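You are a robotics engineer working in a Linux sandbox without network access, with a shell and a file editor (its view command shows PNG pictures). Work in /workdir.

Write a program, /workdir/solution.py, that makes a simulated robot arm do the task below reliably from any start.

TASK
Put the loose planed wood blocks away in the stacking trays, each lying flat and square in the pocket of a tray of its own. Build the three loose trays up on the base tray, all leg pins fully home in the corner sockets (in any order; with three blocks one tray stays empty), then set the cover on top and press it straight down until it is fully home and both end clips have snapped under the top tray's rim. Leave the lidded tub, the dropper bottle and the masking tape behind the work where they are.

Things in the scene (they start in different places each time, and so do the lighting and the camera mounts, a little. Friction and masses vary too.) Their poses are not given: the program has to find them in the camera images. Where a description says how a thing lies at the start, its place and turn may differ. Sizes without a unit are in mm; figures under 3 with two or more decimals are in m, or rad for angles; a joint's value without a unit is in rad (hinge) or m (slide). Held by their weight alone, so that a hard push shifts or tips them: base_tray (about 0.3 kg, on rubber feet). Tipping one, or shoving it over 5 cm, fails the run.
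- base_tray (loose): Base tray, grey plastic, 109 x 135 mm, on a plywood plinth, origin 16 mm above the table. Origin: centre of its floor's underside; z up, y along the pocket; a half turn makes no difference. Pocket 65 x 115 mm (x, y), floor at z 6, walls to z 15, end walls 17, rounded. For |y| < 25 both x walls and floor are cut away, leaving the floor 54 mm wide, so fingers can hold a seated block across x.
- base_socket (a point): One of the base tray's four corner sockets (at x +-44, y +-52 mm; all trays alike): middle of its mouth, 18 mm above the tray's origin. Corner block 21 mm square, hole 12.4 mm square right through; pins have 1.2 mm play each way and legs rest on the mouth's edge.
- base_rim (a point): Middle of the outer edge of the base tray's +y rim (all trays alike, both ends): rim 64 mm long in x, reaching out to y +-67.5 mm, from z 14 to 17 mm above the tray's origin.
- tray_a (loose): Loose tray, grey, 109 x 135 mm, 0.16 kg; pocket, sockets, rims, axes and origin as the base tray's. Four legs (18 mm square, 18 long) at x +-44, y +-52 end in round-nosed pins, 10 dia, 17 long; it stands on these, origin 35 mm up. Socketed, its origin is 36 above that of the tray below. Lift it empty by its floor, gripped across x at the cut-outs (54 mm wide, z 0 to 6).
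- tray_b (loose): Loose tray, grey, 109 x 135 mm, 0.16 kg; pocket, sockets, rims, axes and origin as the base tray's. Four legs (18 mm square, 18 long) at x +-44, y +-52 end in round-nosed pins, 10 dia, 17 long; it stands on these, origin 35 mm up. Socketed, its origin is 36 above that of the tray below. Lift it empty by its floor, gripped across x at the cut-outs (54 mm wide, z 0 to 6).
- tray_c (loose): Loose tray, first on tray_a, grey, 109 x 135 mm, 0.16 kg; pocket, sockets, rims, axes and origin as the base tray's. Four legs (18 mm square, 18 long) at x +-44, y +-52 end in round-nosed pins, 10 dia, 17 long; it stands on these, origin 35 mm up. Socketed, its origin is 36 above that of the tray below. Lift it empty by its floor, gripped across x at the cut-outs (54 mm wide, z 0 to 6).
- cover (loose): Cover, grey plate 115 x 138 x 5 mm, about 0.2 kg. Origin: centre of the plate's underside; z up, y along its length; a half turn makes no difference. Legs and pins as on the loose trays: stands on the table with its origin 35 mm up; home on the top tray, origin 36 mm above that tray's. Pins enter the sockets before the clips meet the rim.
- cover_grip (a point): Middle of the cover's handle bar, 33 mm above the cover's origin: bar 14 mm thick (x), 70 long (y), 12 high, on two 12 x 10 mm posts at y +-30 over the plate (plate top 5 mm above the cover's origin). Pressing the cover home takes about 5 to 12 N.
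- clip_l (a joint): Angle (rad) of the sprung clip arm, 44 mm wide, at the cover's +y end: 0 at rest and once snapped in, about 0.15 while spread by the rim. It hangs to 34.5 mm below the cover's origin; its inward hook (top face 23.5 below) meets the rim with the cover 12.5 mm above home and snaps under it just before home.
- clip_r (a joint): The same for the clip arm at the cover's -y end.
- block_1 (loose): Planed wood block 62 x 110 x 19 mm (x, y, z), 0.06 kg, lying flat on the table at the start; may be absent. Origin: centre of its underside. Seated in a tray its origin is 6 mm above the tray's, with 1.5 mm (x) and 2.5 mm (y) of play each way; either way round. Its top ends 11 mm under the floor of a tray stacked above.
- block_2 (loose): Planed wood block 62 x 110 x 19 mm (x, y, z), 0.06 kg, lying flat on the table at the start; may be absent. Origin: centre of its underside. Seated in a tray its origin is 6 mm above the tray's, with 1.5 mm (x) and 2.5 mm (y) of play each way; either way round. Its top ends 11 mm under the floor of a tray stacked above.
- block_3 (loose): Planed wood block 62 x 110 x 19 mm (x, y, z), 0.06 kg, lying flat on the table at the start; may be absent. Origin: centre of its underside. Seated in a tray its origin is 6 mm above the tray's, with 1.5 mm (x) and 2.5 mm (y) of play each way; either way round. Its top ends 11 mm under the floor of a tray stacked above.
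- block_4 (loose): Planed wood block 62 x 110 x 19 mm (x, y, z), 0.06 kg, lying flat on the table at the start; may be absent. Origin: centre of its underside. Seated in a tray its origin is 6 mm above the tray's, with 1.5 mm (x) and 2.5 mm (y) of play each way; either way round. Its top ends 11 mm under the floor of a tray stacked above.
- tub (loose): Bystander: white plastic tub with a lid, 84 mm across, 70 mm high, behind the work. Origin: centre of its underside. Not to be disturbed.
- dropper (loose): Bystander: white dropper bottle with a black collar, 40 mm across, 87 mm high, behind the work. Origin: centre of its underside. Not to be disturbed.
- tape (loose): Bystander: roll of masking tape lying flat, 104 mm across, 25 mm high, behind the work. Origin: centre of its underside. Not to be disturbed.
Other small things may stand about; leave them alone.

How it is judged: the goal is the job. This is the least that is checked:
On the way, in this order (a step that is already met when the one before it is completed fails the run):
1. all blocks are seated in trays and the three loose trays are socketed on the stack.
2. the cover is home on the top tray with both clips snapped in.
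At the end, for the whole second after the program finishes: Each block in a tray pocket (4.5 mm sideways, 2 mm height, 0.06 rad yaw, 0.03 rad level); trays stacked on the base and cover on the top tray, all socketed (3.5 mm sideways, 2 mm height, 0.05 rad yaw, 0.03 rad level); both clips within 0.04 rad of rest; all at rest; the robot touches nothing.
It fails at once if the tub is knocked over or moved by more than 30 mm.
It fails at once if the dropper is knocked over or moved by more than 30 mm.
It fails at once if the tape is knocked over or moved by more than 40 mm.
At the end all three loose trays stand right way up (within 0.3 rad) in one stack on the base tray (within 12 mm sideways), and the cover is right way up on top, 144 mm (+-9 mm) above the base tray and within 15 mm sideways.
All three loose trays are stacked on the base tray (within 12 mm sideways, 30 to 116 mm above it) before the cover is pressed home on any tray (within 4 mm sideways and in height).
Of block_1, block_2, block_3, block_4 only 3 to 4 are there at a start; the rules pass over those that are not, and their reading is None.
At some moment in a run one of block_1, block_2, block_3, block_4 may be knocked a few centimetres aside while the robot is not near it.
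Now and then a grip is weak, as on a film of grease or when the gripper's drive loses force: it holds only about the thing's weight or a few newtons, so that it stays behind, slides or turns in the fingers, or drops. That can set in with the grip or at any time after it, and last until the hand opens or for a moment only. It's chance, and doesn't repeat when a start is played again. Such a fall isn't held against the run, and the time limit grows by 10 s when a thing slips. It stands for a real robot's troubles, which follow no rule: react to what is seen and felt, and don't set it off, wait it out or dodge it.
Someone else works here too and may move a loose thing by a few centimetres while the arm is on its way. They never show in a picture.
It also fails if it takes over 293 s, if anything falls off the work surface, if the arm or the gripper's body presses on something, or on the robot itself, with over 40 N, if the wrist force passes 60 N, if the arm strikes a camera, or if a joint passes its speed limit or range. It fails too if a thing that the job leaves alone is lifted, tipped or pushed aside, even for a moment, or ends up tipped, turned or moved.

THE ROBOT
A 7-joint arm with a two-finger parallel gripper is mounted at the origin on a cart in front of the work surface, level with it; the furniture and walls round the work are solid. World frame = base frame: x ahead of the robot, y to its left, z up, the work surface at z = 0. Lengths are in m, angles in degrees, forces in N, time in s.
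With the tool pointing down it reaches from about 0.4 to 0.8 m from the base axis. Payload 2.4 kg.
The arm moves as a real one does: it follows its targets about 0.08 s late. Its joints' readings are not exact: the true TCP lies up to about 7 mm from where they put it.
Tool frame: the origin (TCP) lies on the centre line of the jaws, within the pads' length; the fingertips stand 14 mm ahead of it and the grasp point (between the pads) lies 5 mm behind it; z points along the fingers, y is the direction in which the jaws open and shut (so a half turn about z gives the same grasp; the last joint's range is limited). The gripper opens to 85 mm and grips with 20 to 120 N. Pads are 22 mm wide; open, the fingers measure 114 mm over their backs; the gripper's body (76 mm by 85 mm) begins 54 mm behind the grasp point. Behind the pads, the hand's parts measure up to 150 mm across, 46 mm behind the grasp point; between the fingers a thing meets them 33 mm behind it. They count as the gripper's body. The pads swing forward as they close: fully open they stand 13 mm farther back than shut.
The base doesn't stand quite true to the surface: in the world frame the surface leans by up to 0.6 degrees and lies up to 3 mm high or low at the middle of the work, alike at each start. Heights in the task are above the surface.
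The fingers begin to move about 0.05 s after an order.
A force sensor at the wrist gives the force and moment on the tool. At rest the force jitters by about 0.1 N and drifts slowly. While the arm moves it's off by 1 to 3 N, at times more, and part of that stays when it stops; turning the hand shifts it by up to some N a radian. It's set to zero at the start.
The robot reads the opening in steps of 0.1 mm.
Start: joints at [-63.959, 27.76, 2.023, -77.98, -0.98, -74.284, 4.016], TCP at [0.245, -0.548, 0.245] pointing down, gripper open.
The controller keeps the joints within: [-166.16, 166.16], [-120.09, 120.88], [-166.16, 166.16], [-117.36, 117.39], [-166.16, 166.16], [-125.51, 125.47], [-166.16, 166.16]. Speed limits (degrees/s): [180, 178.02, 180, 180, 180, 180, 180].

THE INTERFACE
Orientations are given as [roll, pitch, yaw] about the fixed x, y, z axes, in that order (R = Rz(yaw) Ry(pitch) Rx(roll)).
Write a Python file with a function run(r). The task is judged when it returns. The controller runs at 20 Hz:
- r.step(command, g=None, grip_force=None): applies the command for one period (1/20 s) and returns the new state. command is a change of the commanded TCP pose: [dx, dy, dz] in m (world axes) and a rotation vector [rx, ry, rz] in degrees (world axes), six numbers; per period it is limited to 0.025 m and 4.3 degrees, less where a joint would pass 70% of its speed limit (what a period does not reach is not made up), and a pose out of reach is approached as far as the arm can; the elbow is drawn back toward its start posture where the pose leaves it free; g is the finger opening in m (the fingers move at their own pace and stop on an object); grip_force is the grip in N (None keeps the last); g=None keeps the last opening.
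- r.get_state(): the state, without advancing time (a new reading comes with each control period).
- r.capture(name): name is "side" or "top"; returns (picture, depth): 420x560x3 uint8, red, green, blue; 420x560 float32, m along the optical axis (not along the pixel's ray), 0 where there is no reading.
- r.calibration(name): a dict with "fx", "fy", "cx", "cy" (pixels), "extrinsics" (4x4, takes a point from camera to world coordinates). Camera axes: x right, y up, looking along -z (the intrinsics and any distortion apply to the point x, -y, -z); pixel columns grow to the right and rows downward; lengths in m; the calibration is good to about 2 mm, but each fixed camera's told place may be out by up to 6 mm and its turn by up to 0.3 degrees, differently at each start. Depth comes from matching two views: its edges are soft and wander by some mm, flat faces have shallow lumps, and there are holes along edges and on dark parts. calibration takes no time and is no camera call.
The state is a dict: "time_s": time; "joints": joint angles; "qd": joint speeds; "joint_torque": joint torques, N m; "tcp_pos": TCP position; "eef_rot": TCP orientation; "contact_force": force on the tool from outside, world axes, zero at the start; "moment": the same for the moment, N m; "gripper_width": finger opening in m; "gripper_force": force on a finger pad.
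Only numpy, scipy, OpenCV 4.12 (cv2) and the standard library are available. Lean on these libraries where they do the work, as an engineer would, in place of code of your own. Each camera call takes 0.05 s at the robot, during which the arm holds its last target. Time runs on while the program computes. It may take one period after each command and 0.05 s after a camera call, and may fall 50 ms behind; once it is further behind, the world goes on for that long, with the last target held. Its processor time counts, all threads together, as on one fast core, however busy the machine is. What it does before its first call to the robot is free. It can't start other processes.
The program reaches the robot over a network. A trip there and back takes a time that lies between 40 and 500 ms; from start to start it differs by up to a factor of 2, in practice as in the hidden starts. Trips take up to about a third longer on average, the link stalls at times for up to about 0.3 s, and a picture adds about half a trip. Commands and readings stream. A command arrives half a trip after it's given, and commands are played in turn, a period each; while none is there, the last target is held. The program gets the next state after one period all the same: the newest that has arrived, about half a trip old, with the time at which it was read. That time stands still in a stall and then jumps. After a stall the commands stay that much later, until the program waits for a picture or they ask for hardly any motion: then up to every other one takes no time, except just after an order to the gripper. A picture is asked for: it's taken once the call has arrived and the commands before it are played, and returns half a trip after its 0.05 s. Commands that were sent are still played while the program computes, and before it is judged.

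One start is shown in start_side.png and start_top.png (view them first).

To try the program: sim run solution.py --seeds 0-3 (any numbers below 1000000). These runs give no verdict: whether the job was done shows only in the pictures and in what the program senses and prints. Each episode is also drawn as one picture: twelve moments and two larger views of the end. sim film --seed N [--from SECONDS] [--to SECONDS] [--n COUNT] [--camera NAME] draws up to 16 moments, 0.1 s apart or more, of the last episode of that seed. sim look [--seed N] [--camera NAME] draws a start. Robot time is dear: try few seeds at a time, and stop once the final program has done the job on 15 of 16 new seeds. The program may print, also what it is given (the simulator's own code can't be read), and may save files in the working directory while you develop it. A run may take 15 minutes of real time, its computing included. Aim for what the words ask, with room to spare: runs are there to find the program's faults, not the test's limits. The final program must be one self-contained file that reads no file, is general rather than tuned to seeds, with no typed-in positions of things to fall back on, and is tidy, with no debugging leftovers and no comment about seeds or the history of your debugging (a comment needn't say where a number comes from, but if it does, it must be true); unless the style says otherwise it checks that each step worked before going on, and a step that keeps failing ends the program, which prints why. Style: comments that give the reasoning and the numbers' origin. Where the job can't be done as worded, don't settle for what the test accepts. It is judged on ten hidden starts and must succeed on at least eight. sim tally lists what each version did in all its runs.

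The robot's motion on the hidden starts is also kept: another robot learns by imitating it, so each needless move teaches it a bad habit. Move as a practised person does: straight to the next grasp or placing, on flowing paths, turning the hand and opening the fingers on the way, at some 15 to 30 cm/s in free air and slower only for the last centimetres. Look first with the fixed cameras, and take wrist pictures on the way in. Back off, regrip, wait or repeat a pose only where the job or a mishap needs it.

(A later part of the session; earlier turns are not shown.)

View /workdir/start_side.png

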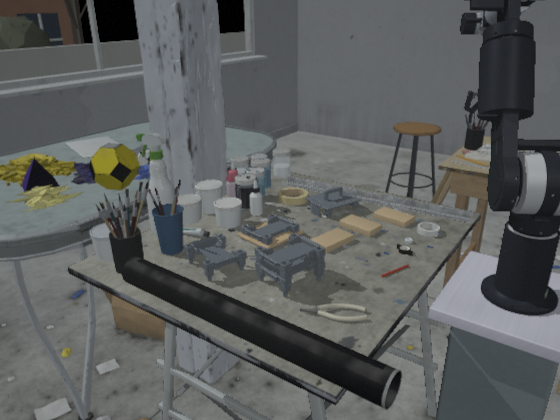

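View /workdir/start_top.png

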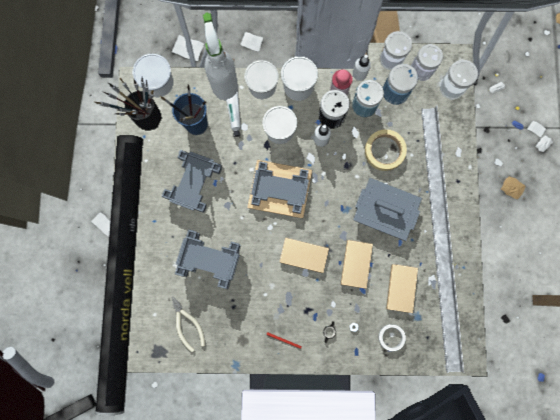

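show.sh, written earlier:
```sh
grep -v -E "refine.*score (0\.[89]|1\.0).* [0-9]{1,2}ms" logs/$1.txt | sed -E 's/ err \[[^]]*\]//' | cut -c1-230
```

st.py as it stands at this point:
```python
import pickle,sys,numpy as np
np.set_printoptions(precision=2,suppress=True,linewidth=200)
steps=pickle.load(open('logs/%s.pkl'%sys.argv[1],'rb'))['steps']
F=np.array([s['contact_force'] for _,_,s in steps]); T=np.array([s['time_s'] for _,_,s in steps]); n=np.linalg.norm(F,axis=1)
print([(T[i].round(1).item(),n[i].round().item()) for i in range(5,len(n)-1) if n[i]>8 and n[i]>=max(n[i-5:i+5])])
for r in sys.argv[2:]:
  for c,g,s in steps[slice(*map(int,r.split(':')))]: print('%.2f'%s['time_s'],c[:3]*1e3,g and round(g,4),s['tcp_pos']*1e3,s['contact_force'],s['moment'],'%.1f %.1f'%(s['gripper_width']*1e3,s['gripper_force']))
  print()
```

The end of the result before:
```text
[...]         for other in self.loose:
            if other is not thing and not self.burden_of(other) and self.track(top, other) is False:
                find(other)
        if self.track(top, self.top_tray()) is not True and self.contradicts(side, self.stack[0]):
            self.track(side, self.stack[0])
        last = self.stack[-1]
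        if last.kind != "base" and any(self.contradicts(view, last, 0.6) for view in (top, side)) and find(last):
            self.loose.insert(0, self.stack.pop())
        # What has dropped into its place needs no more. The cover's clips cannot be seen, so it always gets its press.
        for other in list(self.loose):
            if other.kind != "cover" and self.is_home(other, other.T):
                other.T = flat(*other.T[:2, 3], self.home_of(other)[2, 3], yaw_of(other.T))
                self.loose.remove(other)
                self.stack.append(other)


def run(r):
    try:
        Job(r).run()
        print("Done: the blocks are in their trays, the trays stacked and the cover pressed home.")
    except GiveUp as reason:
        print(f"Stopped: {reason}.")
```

```bash
cd /workdir && time sim run dev.py --seeds 120,121,103,116 2>&1 | tail -60
```

```text
seed 120: ran (96.97 s, 0.65 s of it while the program computed)
  peaks (forces smoothed over 0.04 s; joint_speed as a share of its limit): {'wrist_N': 19.97, 'joint_speed': 0.43}
  printed:
    55.5 s: the tray slipped out of the fingers
    61.9 s: the tray is not in the fingers as it should be
    79.3 s: the tray is not in the fingers as it should be
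    95.5 s: the tray slipped out of the fingers
    Stopped: 4 tries with one tray failed; the last time, the tray slipped out of the fingers.
    log 39053_5984 wall [462.9441339969635, 277.2334613800049] 1616 39
seed 121: ran (82.25 s, 0.26 s of it while the program computed)
  peaks (forces smoothed over 0.04 s; joint_speed as a share of its limit): {'wrist_N': 30.88, 'joint_speed': 0.52}; upsets: ['block_1 was moved 15 mm at 2.6 s', 'block_2 knocked at 56.9 s']
  printed:
    6.3 s: a block has moved by 15 mm
    47.4 s: the tray slipped out of the fingers
    57.9 s: the block has no room for the fingers; sliding it clear
    62.8 s: a block has moved by 15 mm
    Done: the blocks are in their trays, the trays stacked and the cover pressed home.
    log 35830_7238 wall [447.23923802375793, 138.16622376441956] 1422 35
seed 103: ran (101.67 s, 0.84 s of it while the program computed)
  peaks (forces smoothed over 0.04 s; joint_speed as a share of its limit): {'wrist_N': 19.91, 'joint_speed': 0.54}; upsets: ['block_1 was moved 18 mm at 2.5 s', 'block_3 knocked at 22.7 s']
  printed:
    7.1 s: a block has moved by 18 mm
    74.5 s: the cover slipped out of the fingers
    83.6 s: the cover is not in the fingers as it should be
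    91.8 s: the cover is not in the fingers as it should be
    100.1 s: the cover is not in the fingers as it should be
    Stopped: 4 tries with one cover failed; the last time, the cover is not in the fingers as it should be.
    log 37903_4678 wall [529.1634540557861, 237.72669100761414] 1637 47
seed 116: ran (78.57 s, 0.47 s of it while the program computed)
  peaks (forces smoothed over 0.04 s; joint_speed as a share of its limit): {'wrist_N': 30.05, 'joint_speed': 0.5}; upsets: ['block_3 knocked at 39.5 s']
  printed:
    Done: the blocks are in their trays, the trays stacked and the cover pressed home.
    log 39489_4943 wall [349.52831768989563, 168.91207027435303] 1376 28
seed 103 drawn, picture: /workdir/pics/film_80_103.png
seed 116 drawn, picture: /workdir/pics/film_80_116.png
seed 120 drawn, picture: /workdir/pics/film_80_120.png
seed 121 drawn, picture: /workdir/pics/film_80_121.png
4 run

real	13m43.053s
user	0m0.084s
sys	0m0.035s
```

```bash
cd /workdir && sh show.sh 39053_5984 | awk '$1>44'; echo; echo ======; sh show.sh 37903_4678 | awk '$1>66'
```

View /workdir/pics/film_80_120.png

View /workdir/pics/film_80_103.png

```text
 45.21 #749 c19 DELIVER w 61.2 f 32.7
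 47.68 #791 c20   sight 0.98 [(14, 17), (53, 0), (48, 0)] dhand [-0.3   0.07 -0.03] doubt 0.8 dload [-0.32  0.07 -0.49 -4.38 -1.65  0.24] inhand [-0.2  -0.04  1.08  0.11 -2.88 -0.12] 35ms
 47.68 #791 c20   sight 0.98 [(14, 17), (52, 0), (48, 0)] dhand [-0.1  -0.06 -0.07] doubt 0.8 dload [-0.04 -0.57 -0.96 -9.84 -3.92 -0.29] inhand [ -0.73   0.     1.51  -2.42 -10.25   0.12] 31ms
 50.23 #842 c20   FEEL h 0.55 aside [0. 0.] w [-0.84  0.55  5.01] maxlat 1.4 n 51
 50.43 #846 c20 FETCH tray [610.79 241.57  35.  ] 0 room [48.9 77. ]
 52.62 #883 c21   sight 0.97 [(31, 2), (58, 0)] dhand [ 0.05 -0.07  0.17] doubt 0.7  19ms
 52.62 #883 c21    refine side block d [ 0.37 -0.2   0.9   0.    0.    4.73] score 0.74 n 22  11ms
 54.52 #914 c22 DELIVER w 52.7 f 41.3
 55.47 #933 c22 NOTE the tray slipped out of the fingers
 55.47 #933 c22 RECOVER
 56.17 #937 c23    refine side block d [ 0.25 -0.39  1.09  0.    0.    4.14] score 0.67 n 17  8ms
 56.17 #937 c23 recovered [610.8  241.38  35.  ] tilt 0.00 False
 56.17 #937 c23 FETCH tray [610.8  241.38  35.  ] 0 room [48.88 77.  ]
 57.67 #961 c24   sight 0.97 [(30, 2), (59, 0)] dhand [-0.07 -0.13  0.11] doubt 0.8  24ms
 57.67 #961 c24    refine side block d [ 0.4  -0.19  0.91  0.    0.    4.53] score 0.74 n 22  7ms
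 59.61 #988 c26   sight 0.97 [(16, 5), (59, 0), (152, 3)] dhand [ 0.02 -0.08 -0.02] doubt 0.7 dload [ 0.03  0.22  0.11 -0.24 -1.86  0.38] inhand [ 0.25  0.01 -0.   -1.63  0.13 -0.18] 35ms
 59.61 #988 c26   sight 0.97 [(16, 5), (59, 0), (155, 3)] dhand [-0.46  0.34  0.14] doubt 0.7 dload [-0.51  1.08  0.84 -1.97 -5.99  1.4 ] inhand [ 0.7  -0.04 -0.57 -6.08 -1.8  -0.51] 35ms
 59.61 #988 c26 DELIVER w 52.8 f 41.0
 61.89 #1027 c27   sight 0.69 [(31, 0), (59, 0), (58, 25)] dhand [-0.02 -0.18  0.29] doubt 0.7 dload [-0.03 -0.03  0.56  0.57 -0.5   0.79] inhand [ 0.41  0.01 -0.28 -2.44  1.19 -0.51] 35ms
 61.89 #1027 c27   sight 0.69 [(29, 0), (59, 0), (56, 24)] dhand [-0.12 -0.08  0.07] doubt 0.7 dload [-0.19  0.7   1.19  5.62  2.2   0.64] inhand [ 1.04  0.01 -1.12 -0.18  6.54 -0.46] 63ms
 61.89 #1027 c27 NOTE the tray is not in the fingers as it should be
 61.89 #1027 c27 RECOVER
 71.14 #1197 c29    refine side tray d [ -2.81   0.14   3.74 -27.98 -48.3   64.83] score 0.22 n 312  39ms
 71.14 #1197 c29    refine side tray d [  1.53  -1.55  -0.1  -51.32  -0.29 -33.99] score 0.22 n 332  40ms
 71.14 #1197 c29    refine side tray d [  4.11  -0.86   6.99 -98.23 239.27  -3.74] score 0.25 n 350  39ms
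 71.14 #1197 c29    refine side block d [ 0.45 -0.13  0.85  0.    0.    4.63] score 0.77 n 21  7ms
 71.14 #1197 c29 recovered [610.91 241.69  35.  ] tilt 0.00 False
 71.14 #1197 c29 FETCH tray [610.91 241.69  35.  ] 0 room [49.03 77.  ]
 74.95 #1264 c30   sight 0.98 [(32, 1), (57, 0)] dhand [-0.09 -0.13 -0.01] doubt 0.8  27ms
 74.95 #1264 c30    refine side block d [ 0.39 -0.19  0.89  0.    0.    4.82] score 0.74 n 22  11ms
 76.97 #1291 c32   sight 0.98 [(17, 2), (58, 0), (152, 2)] dhand [ 0.09 -0.02 -0.04] doubt 0.8 dload [ 0.11  0.13  0.19 -0.48 -2.35  0.82] inhand [-0.11  0.02  0.48 -1.89 -1.23 -0.39] 35ms
 76.97 #1291 c32   sight 0.97 [(18, 2), (58, 0), (153, 4)] dhand [-0.28  0.27  0.07] doubt 0.8 dload [-0.31  0.75  0.84 -3.22 -7.59  1.18] inhand [ 0.22 -0.03 -0.06 -7.46 -4.14 -0.57] 31ms
 76.97 #1291 c32 DELIVER w 52.7 f 41.9
 79.33 #1330 c33   sight 0.64 [(28, 2), (59, 0), (61, 33)] dhand [ 0.2  -0.06  0.2 ] doubt 0.8 dload [0.19 0.15 0.53 1.38 0.18 1.05] inhand [ 0.11  0.03  0.14 -1.92  0.37 -0.9 ] 43ms
 79.33 #1330 c33   sight 0.70 [(28, 2), (59, 0), (66, 27)] dhand [-0.01  0.03 -0.04] doubt 0.8 dload [-0.19  1.9   1.77  9.68  9.2   1.03] inhand [ 1.78  0.02 -1.32  6.39  9.7  -0.88] 75ms
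 79.33 #1330 c33 NOTE the tray is not in the fingers as it should be
 79.33 #1330 c33 RECOVER
 88.78 #1506 c35    refine side tray d [-1.95  1.12  0.93 25.18 54.93 86.86] score 0.24 n 331  51ms
 88.78 #1506 c35    refine side tray d [  2.23  -0.12  -1.64  51.12 -16.15 -26.68] score 0.25 n 330  51ms
 88.78 #1506 c35    refine side block d [ 0.37 -0.21  0.91  0.    0.    4.97] score 0.74 n 22  3ms
 88.78 #1506 c35 recovered [611.93 242.09  35.  ] tilt 0.00 False
 88.78 #1506 c35 FETCH tray [611.93 242.09  35.  ] 0 room [49.97 77.  ]
 92.66 #1573 c36   sight 0.99 [(32, 0), (57, 0)] dhand [-0.08 -0.05 -0.03] doubt 0.9  21ms
 92.66 #1573 c36    refine side block d [ 0.37 -0.21  0.91  0.    0.    4.52] score 0.74 n 22  31ms
 94.72 #1601 c38   sight 0.97 [(16, 2), (58, 0), (151, 4)] dhand [ 0.26 -0.13  0.11] doubt 0.9 dload [ 0.29  0.04  0.31  0.65 -1.43  1.08] inhand [-0.3   0.02  0.71 -1.25 -0.28 -0.57] 39ms
 94.72 #1601 c38   sight 0.97 [(16, 2), (58, 0), (154, 3)] dhand [-0.09  0.15  0.22] doubt 0.9 dload [-0.11  0.66  1.01 -0.8  -4.04  1.46] inhand [ 0.04 -0.02  0.13 -4.06 -1.81 -0.81] 35ms
 94.72 #1601 c38 DELIVER w 53.6 f 13.2
 95.47 #1616 c38 NOTE the tray slipped out of the fingers

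======
 68.26 #1176 c23   FEEL h -0.05 aside [0. 0.] w [-0.4  -0.05  1.13] maxlat 0.5 n 49
 69.01 #1180 c24 FETCH cover [ 603.87 -204.51   35.  ] 107 room [635.43  37.  ]
 71.46 #1221 c25   sight 0.99 [(30, 0), (52, 0)] dhand [ 0.07 -0.08  0.09] doubt 0.9  15ms
 71.46 #1221 c25    refine side cover d [ 0.24 -0.34  0.    0.    0.   -8.59] score 0.65 n 118  12ms
 71.46 #1221 c25    refine side cover d [ 0.16 -0.27  0.    0.    0.   -9.67] score 0.65 n 115  18ms
 73.55 #1251 c27 DELIVER w 13.1 f 51.4
 74.53 #1270 c27 NOTE the cover slipped out of the fingers
 74.53 #1270 c27 RECOVER
 75.17 #1274 c28    refine side cover d [ 0.27  1.54  0.    0.    0.   -1.45] score 0.68 n 114  11ms
 78.36 #1324 c30    refine side cover d [  -0.05   -3.12    6.1    74.87 -215.15  -96.97] score 0.38 n 226  52ms
 78.36 #1324 c30    refine side cover d [ -0.59   0.27  -8.96 -50.09  77.34 -24.84] score 0.29 n 234  59ms
 78.36 #1324 c30 recovered [ 602.96 -202.25   35.  ] tilt 0.00 False
 78.36 #1324 c30 FETCH cover [ 602.96 -202.25   35.  ] 107 room [630.27  37.  ]
 81.05 #1365 c31   sight 0.99 [(28, 0), (54, 0)] dhand [ 0.23  0.17 -0.23] doubt 1.0  23ms
 81.05 #1365 c31    refine side cover d [0.38 0.71 0.   0.   0.   4.3 ] score 0.66 n 121  12ms
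 81.05 #1365 c31    refine side cover d [0.48 0.77 0.   0.   0.   5.81] score 0.66 n 122  15ms
 83.58 #1394 c34   sight 0.61 [(29, 1), (49, 0), (70, 43)] dhand [-0.35  1.18 -0.01] doubt 1.0 dload [ 0.1   1.35 -0.26  1.46 -0.02 -1.45] inhand [-0.31  0.03  1.07 -1.17  0.87  0.66] 35ms
 83.58 #1394 c34   sight 0.64 [(29, 2), (50, 0), (75, 41)] dhand [ 0.11  0.24 -0.2 ] doubt 1.0 dload [ 1.25  0.57 -1.01  1.7   4.57 -1.02] inhand [-1.03 -0.    1.62 -3.23  5.23  0.46] 67ms
 83.58 #1394 c34 NOTE the cover is not in the fingers as it should be
 83.58 #1394 c34 RECOVER
 86.80 #1445 c36    refine side cover d [  8.52   3.99  -4.95  37.06 -93.09 -46.84] score 0.36 n 237  55ms
 86.80 #1445 c36    refine side cover d [  -5.45   -0.31   11.18  -48.7  -215.45   27.91] score 0.36 n 224  51ms
 86.80 #1445 c36 recovered [ 602.53 -201.28   35.  ] tilt 0.00 False
 86.80 #1445 c36 FETCH cover [ 602.53 -201.28   35.  ] 106 room [628.37  37.  ]
 89.30 #1486 c37   sight 0.98 [(32, 1), (53, 0)] dhand [ 0.37  0.28 -0.23] doubt 1.1  12ms
 89.30 #1486 c37    refine side cover d [ 0.33  0.64  0.    0.    0.   -3.82] score 0.62 n 120  3ms
 89.30 #1486 c37    refine side cover d [  -4.44   -3.79    0.      0.      0.   -118.19] score 0.64 n 117  16ms
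 91.83 #1515 c40   sight 0.64 [(29, 1), (50, 0), (75, 41)] dhand [-0.12  0.45  0.06] doubt 1.1 dload [ 0.23  0.54 -0.15 -2.02  0.34 -1.84] inhand [-0.53  0.01  0.36  1.14  1.03  0.77] 39ms
 91.83 #1515 c40   sight 0.64 [(29, 1), (51, 0), (76, 42)] dhand [ 0.14 -0.1  -0.09] doubt 1.1 dload [ 0.92  0.11 -0.67 -3.16  1.9  -1.17] inhand [-0.98 -0.01  0.74  2.12  2.67  0.49] 67ms
 91.83 #1515 c40 NOTE the cover is not in the fingers as it should be
 91.83 #1515 c40 RECOVER
 95.03 #1566 c42    refine side cover d [ -1.8   -0.69   5.79 -20.73 -89.56  -5.99] score 0.35 n 220  40ms
 95.03 #1566 c42    refine side cover d [  2.86  -3.79  -9.73  10.86 -75.09  80.8 ] score 0.30 n 236  40ms
 95.03 #1566 c42 recovered [ 602.55 -199.91   35.  ] tilt 0.00 False
 95.03 #1566 c42 FETCH cover [ 602.55 -199.91   35.  ] 106 room [626.76  37.  ]
 97.51 #1607 c43   sight 0.98 [(32, 1), (53, 0)] dhand [ 0.14  0.06 -0.19] doubt 1.1  24ms
 97.51 #1607 c43    refine side cover d [0.61 0.09 0.   0.   0.   4.26] score 0.63 n 117  12ms
 97.51 #1607 c43    refine side cover d [ 0.61 -4.6   0.    0.    0.    6.99] score 0.62 n 119  15ms
100.14 #1637 c46   sight 0.57 [(30, 1), (50, 0), (67, 49)] dhand [-0.31  0.62  0.02] doubt 1.1 dload [ 0.36  0.84 -0.12  0.46  1.81 -1.67] inhand [-0.76  0.02  0.16 -0.74  1.54  0.72] 39ms
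100.14 #1637 c46   sight 0.62 [(30, 1), (50, 0), (72, 44)] dhand [ 0.13 -0.26 -0.17] doubt 1.1 dload [ 1.55  0.14 -0.82  2.11  9.25 -1.26] inhand [-1.53 -0.01  0.68 -4.7   8.2   0.53] 64ms
100.14 #1637 c46 NOTE the cover is not in the fingers as it should be
```

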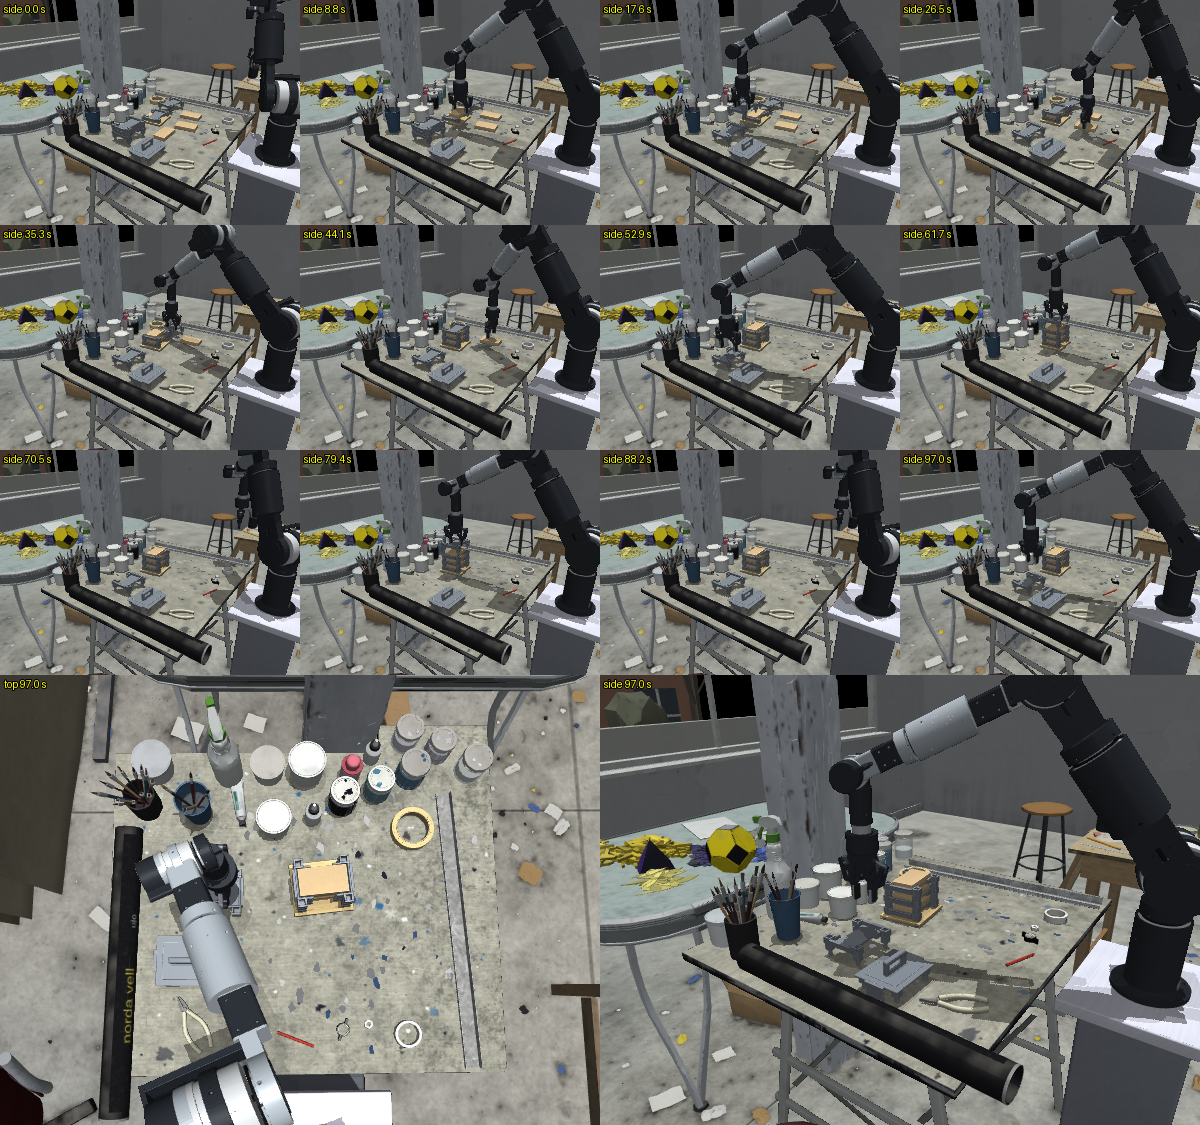

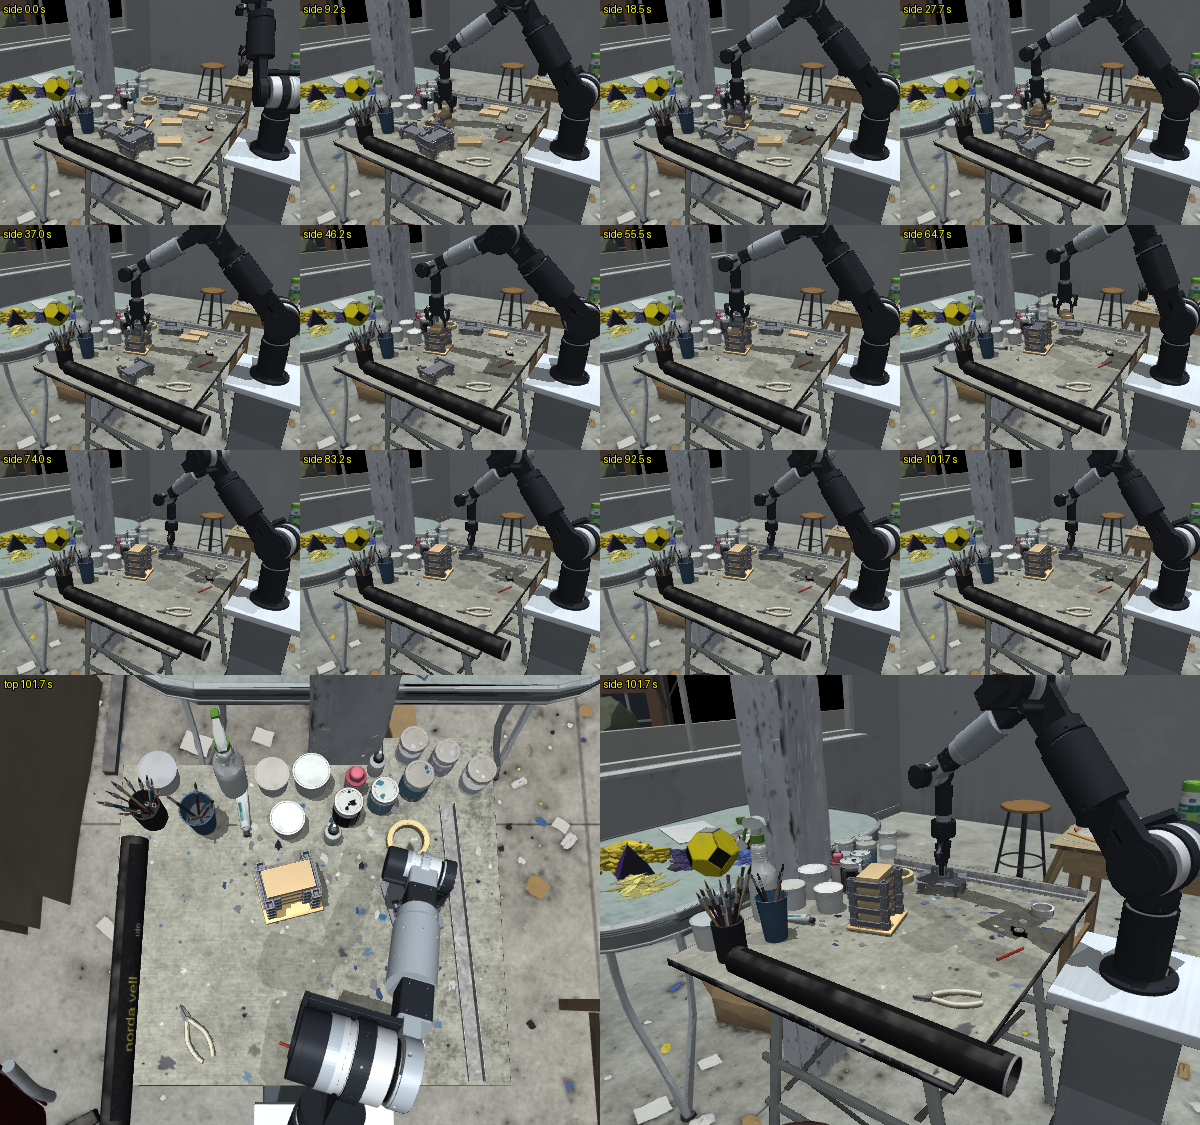

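```bash
cd /workdir && cat rp.py; cat t8.py | head -40; ls logs data | head -120
```

```text
import sys,pickle
exec(open(sys.argv[1]).read())
D=pickle.load(open(sys.argv[2],'rb'))
import glob
if 'caps' not in D: D['caps']=sum([pickle.load(open(f,'rb')) for f in sorted(glob.glob(sys.argv[2][:-4]+'.c*'))],[])
class Replay:
    def __init__(s): s.i=s.c=0; s.s=D.get('s0') or pickle.load(open('data/c1_889.pkl','rb'))['s']
    def get_state(s): return s.s
    def calibration(s,n): return D[n]
    def step(s,*a):
        if s.c>=len(D['caps']) or s.i<D['caps'][s.c][3] : s.s=D['steps'][s.i][2]; s.i+=1
        return s.s
    def capture(s,n):
        c=D['caps'][s.c]; s.c+=1; assert c[0]==n; s.s=c[2]; s.i=c[3]; return c[1]
want=[int(a) for a in sys.argv[3].split(',')]; tiles={}
_f2=fit
def fit(os_,*a,**k):
    out=_f2(os_,*a,**k); c=len(REC['caps'])-1
    if c in want:
        for o in os_:
            if not len(o.normals): continue
            K=7; v=o.view
            if c not in tiles: tiles[c]=[cv2.resize(cv2.convertScaleAbs(v.rgb[...,::-1],alpha=1.5 if REC['caps'][-1][0]=='side' else 1),None,fx=K,fy=K,interpolation=cv2.INTER_CUBIC),o.last[0].mean(0)*K]
            uv,off,f=o.last; dep=v.project(apply(o.where(out[0][o.used]),o.points))[1]; hid=o.hidden(uv,dep)
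            for p,e,g,h in zip(uv,off,f,hid): cv2.circle(tiles[c][0],tuple(((p+.5)*K-.5).round().astype(int)),2,(0,255,0) if g and abs(e)<.6 else (0,0,255) if g else (255,0,255) if h else (255,0,0),-1)
    return out
try: _run(Rec(Replay()))
except Exception as e: print(repr(e))
open('logs/replay.out','w').write('\n'.join(REC['ev'])+'\n')
ims=[im[int(u[1])-260:int(u[1])+300,int(u[0])-310:int(u[0])+310] for im,u in tiles.values()]
while len(ims)%3: ims.append(ims[0]*0)
cv2.imwrite('pics/z.png',np.vstack([np.hstack(ims[i:i+3]) for i in range(0,len(ims),3)]))
import pickle,glob,time,sys
src=open('solution.py').read()
G=float(sys.argv[1])
src=src.replace('''        if self.colour == "dark":
            level''','''        line=(line/255)**%f
        if self.colour == "dark":
            level'''%G)
exec(src+open('src/z_dev.py').read())
class Fake:
    def __init__(s,d): s.d=d
    def get_state(s): return s.d['s']
    def calibration(s,n): return s.d['cal_'+n]
    def capture(s,n): return s.d[n][0]
R={}
for f in sorted(glob.glob('data/c*')):
    j=Job(Fake(pickle.load(open(f,'rb'))))
    for i,o in enumerate(LAST[0]):
        uv,off,f=o.last; g=f&(abs(off)<1.2); A=np.c_[o.normals[g],np.ones(g.sum())]; c=np.linalg.lstsq(A,off[g],rcond=None)[0]
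        R.setdefault((i%2,len(o.parts)),[]).append(np.r_[c,np.std(off[g]-A@c)])
for k,v in sorted(R.items()): print(k,np.mean(v,0),np.std(v,0))
data:
c0_888.pkl
c1_889.pkl
c2_890.pkl
c3_892.pkl
c4_922.pkl
c5_923.pkl
ex1.pkl
ex2.pkl
p358299.pkl
p359449.pkl
p361799.pkl
p368447.pkl
p368796.pkl
p369596.pkl
p369603.pkl
p371754.pkl
p372348.pkl
p372366.pkl
p372654.pkl
p373280.pkl
p374348.pkl
p376528.pkl
p378966.pkl
p379034.pkl
p379805.pkl
p387834.pkl
p390531.pkl
p394889.pkl
p399186.pkl
p399326.pkl
p400247.pkl
p403260.pkl
run0.pkl

logs:
35830_7238.c0
35830_7238.c1
35830_7238.pkl
35830_7238.txt
36929_5975.c0
36929_5975.pkl
36929_5975.txt
37707_4102.c0
37707_4102.c1
37707_4102.pkl
37707_4102.txt
37895_5382.c0
37895_5382.c1
37895_5382.pkl
37895_5382.txt
37903_4678.c0
37903_4678.c1
37903_4678.pkl
37903_4678.txt
39053_5984.c0
39053_5984.c1
39053_5984.pkl
39053_5984.txt
39280_6160.c0
39280_6160.c1
39280_6160.pkl
39280_6160.txt
39422_5343.c0
39422_5343.pkl
39422_5343.txt
39489_4943.c0
39489_4943.pkl
39489_4943.txt
39500_5983.c0
39500_5983.c1
39500_5983.pkl
39500_5983.txt
replay.out
```

```bash
cd /workdir && cp dev.py dev_v4.py; cp solution.py sol_v4.py; python3 rp.py dev.py logs/39053_5984.pkl 20,27,33 && cp pics/z.png pics/z1.png; python3 rp.py dev.py logs/37903_4678.pkl 25,34,40; python3 -c "
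import cv2,numpy as np
a=cv2.imread('pics/z1.png');b=cv2.imread('pics/z.png');cv2.imwrite('pics/z.png',np.vstack([a,b]))"
```

View /workdir/pics/z.png

```text
55.5 s: the tray slipped out of the fingers
61.9 s: the tray is not in the fingers as it should be
79.3 s: the tray is not in the fingers as it should be
95.5 s: the tray slipped out of the fingers
Stopped: 4 tries with one tray failed; the last time, the tray slipped out of the fingers.
7.1 s: a block has moved by 18 mm
74.5 s: the cover slipped out of the fingers
83.6 s: the cover is not in the fingers as it should be
91.8 s: the cover is not in the fingers as it should be
100.1 s: the cover is not in the fingers as it should be
Stopped: 4 tries with one cover failed; the last time, the cover is not in the fingers as it should be.
```

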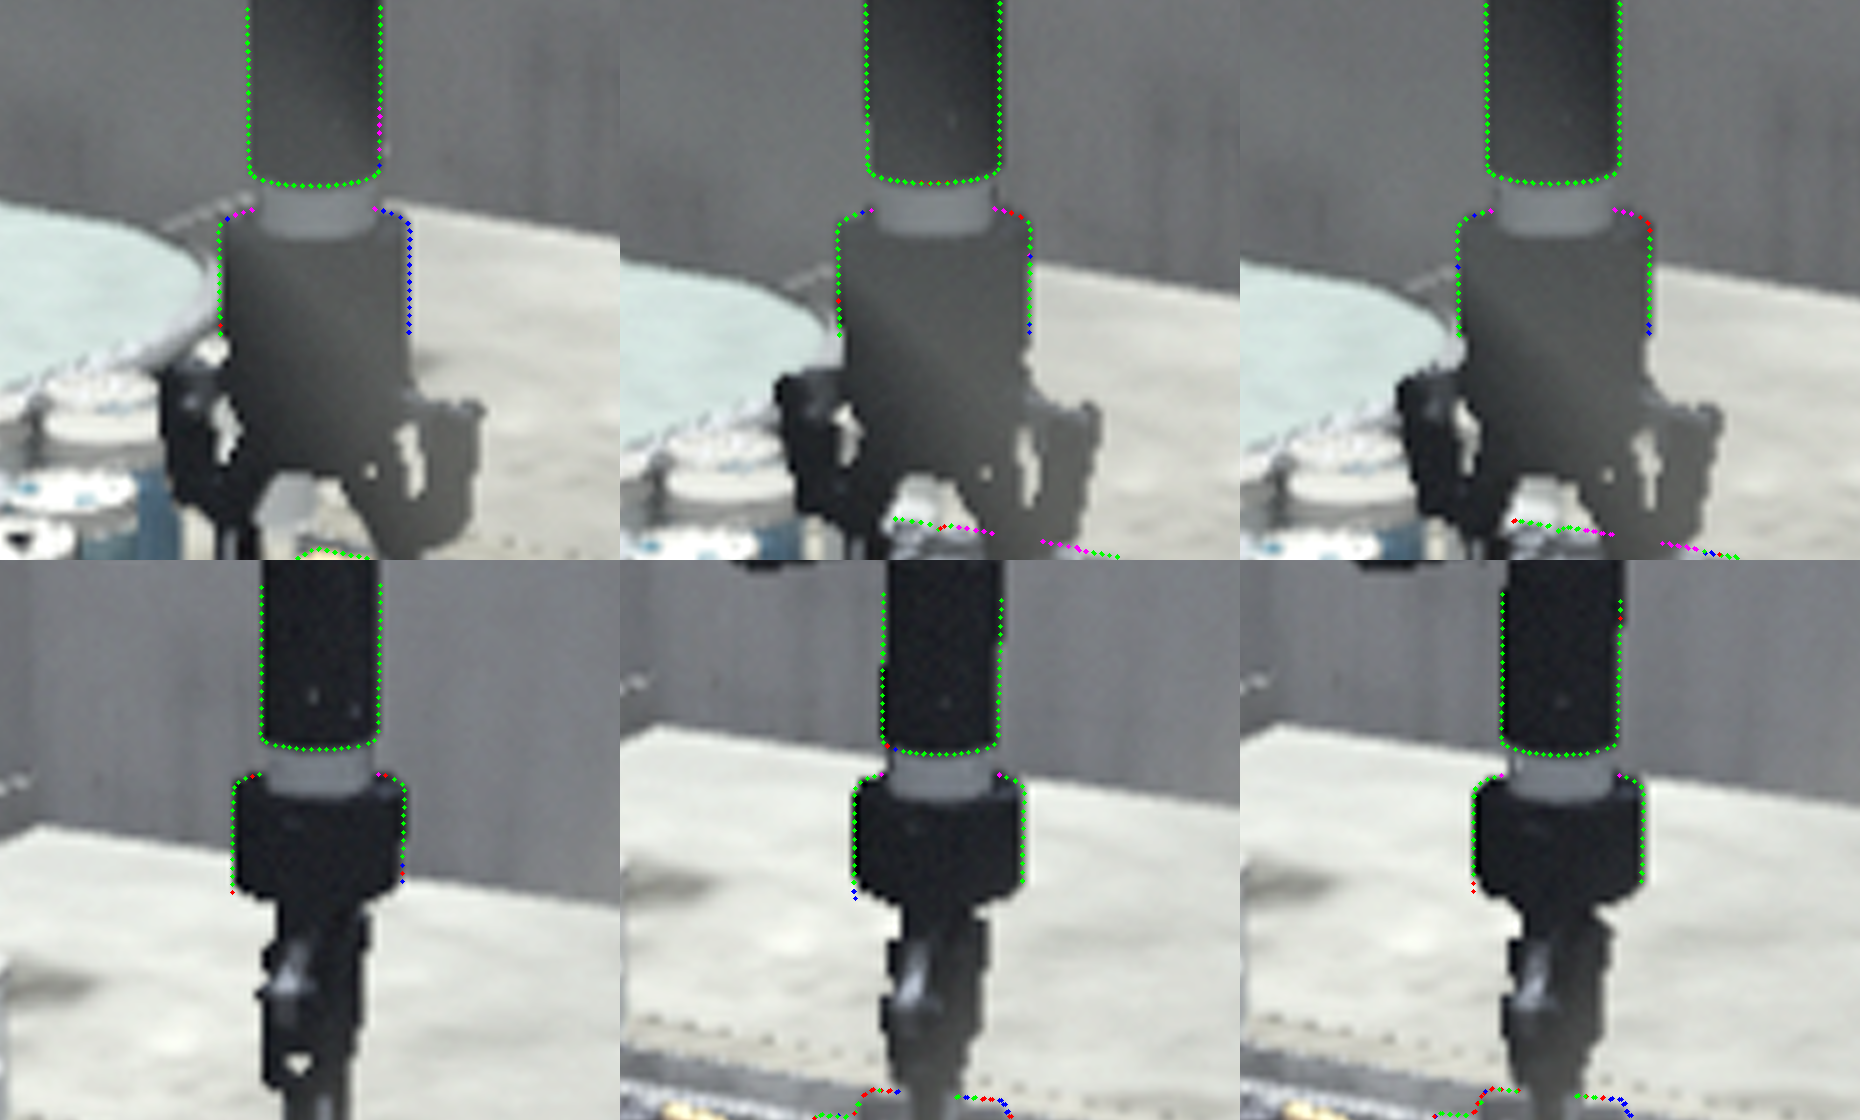

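```bash
cd /workdir && sed -i 's/o.last\[0\].mean(0)\*K\]/[q for q in os_ if len(q.normals)][-1].last[0].mean(0)*K]/' rp.py && cat > t20.py <<'E'
import pickle,glob,sys
exec(open('solution.py').read())
def load(tag):
    D=pickle.load(open('logs/%s.pkl'%tag,'rb')); D['caps']=sum([pickle.load(open(f,'rb')) for f in sorted(glob.glob('logs/%s.c*'%tag))],[]); return D
rows=[]
for tag,c in (('39053_5984',27),('37903_4678',34)):
    D=load(tag); v=View(*D['caps'][c][1],D['side'],D['cams']['side'],D['plastic']['side']); print(D['plastic'])
    sl=np.s_[110:300,170:400]
    h=cv2.applyColorMap(np.clip(128+v.hue*500,0,255).astype(np.uint8),cv2.COLORMAP_JET)
    m=np.dstack([v.masks['grey'],v.black,v.masks['wood']]).astype(np.uint8)*255
    rows.append(np.hstack([cv2.resize(a[sl],None,fx=2.8,fy=2.8,interpolation=cv2.INTER_NEAREST) for a in (cv2.convertScaleAbs(v.rgb[...,::-1],alpha=1.4),h,m)]))
cv2.imwrite('pics/y.png',np.vstack(rows))
E
python3 t20.py; python3 rp.py dev.py logs/39053_5984.pkl 20,27,33 >/dev/null && cp pics/z.png pics/z1.png; python3 rp.py dev.py logs/37903_4678.pkl 25,34,40 >/dev/null; python3 -c "
import cv2,numpy as np
a=cv2.imread('pics/z1.png');b=cv2.imread('pics/z.png');cv2.imwrite('pics/z.png',np.vstack([a,b]))"
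```

View /workdir/pics/y.png

View /workdir/pics/z.png

```text
{'top': np.float32(0.17753136), 'side': np.float32(0.1675142)}
{'top': np.float32(0.16215771), 'side': np.float32(0.13888821)}
```

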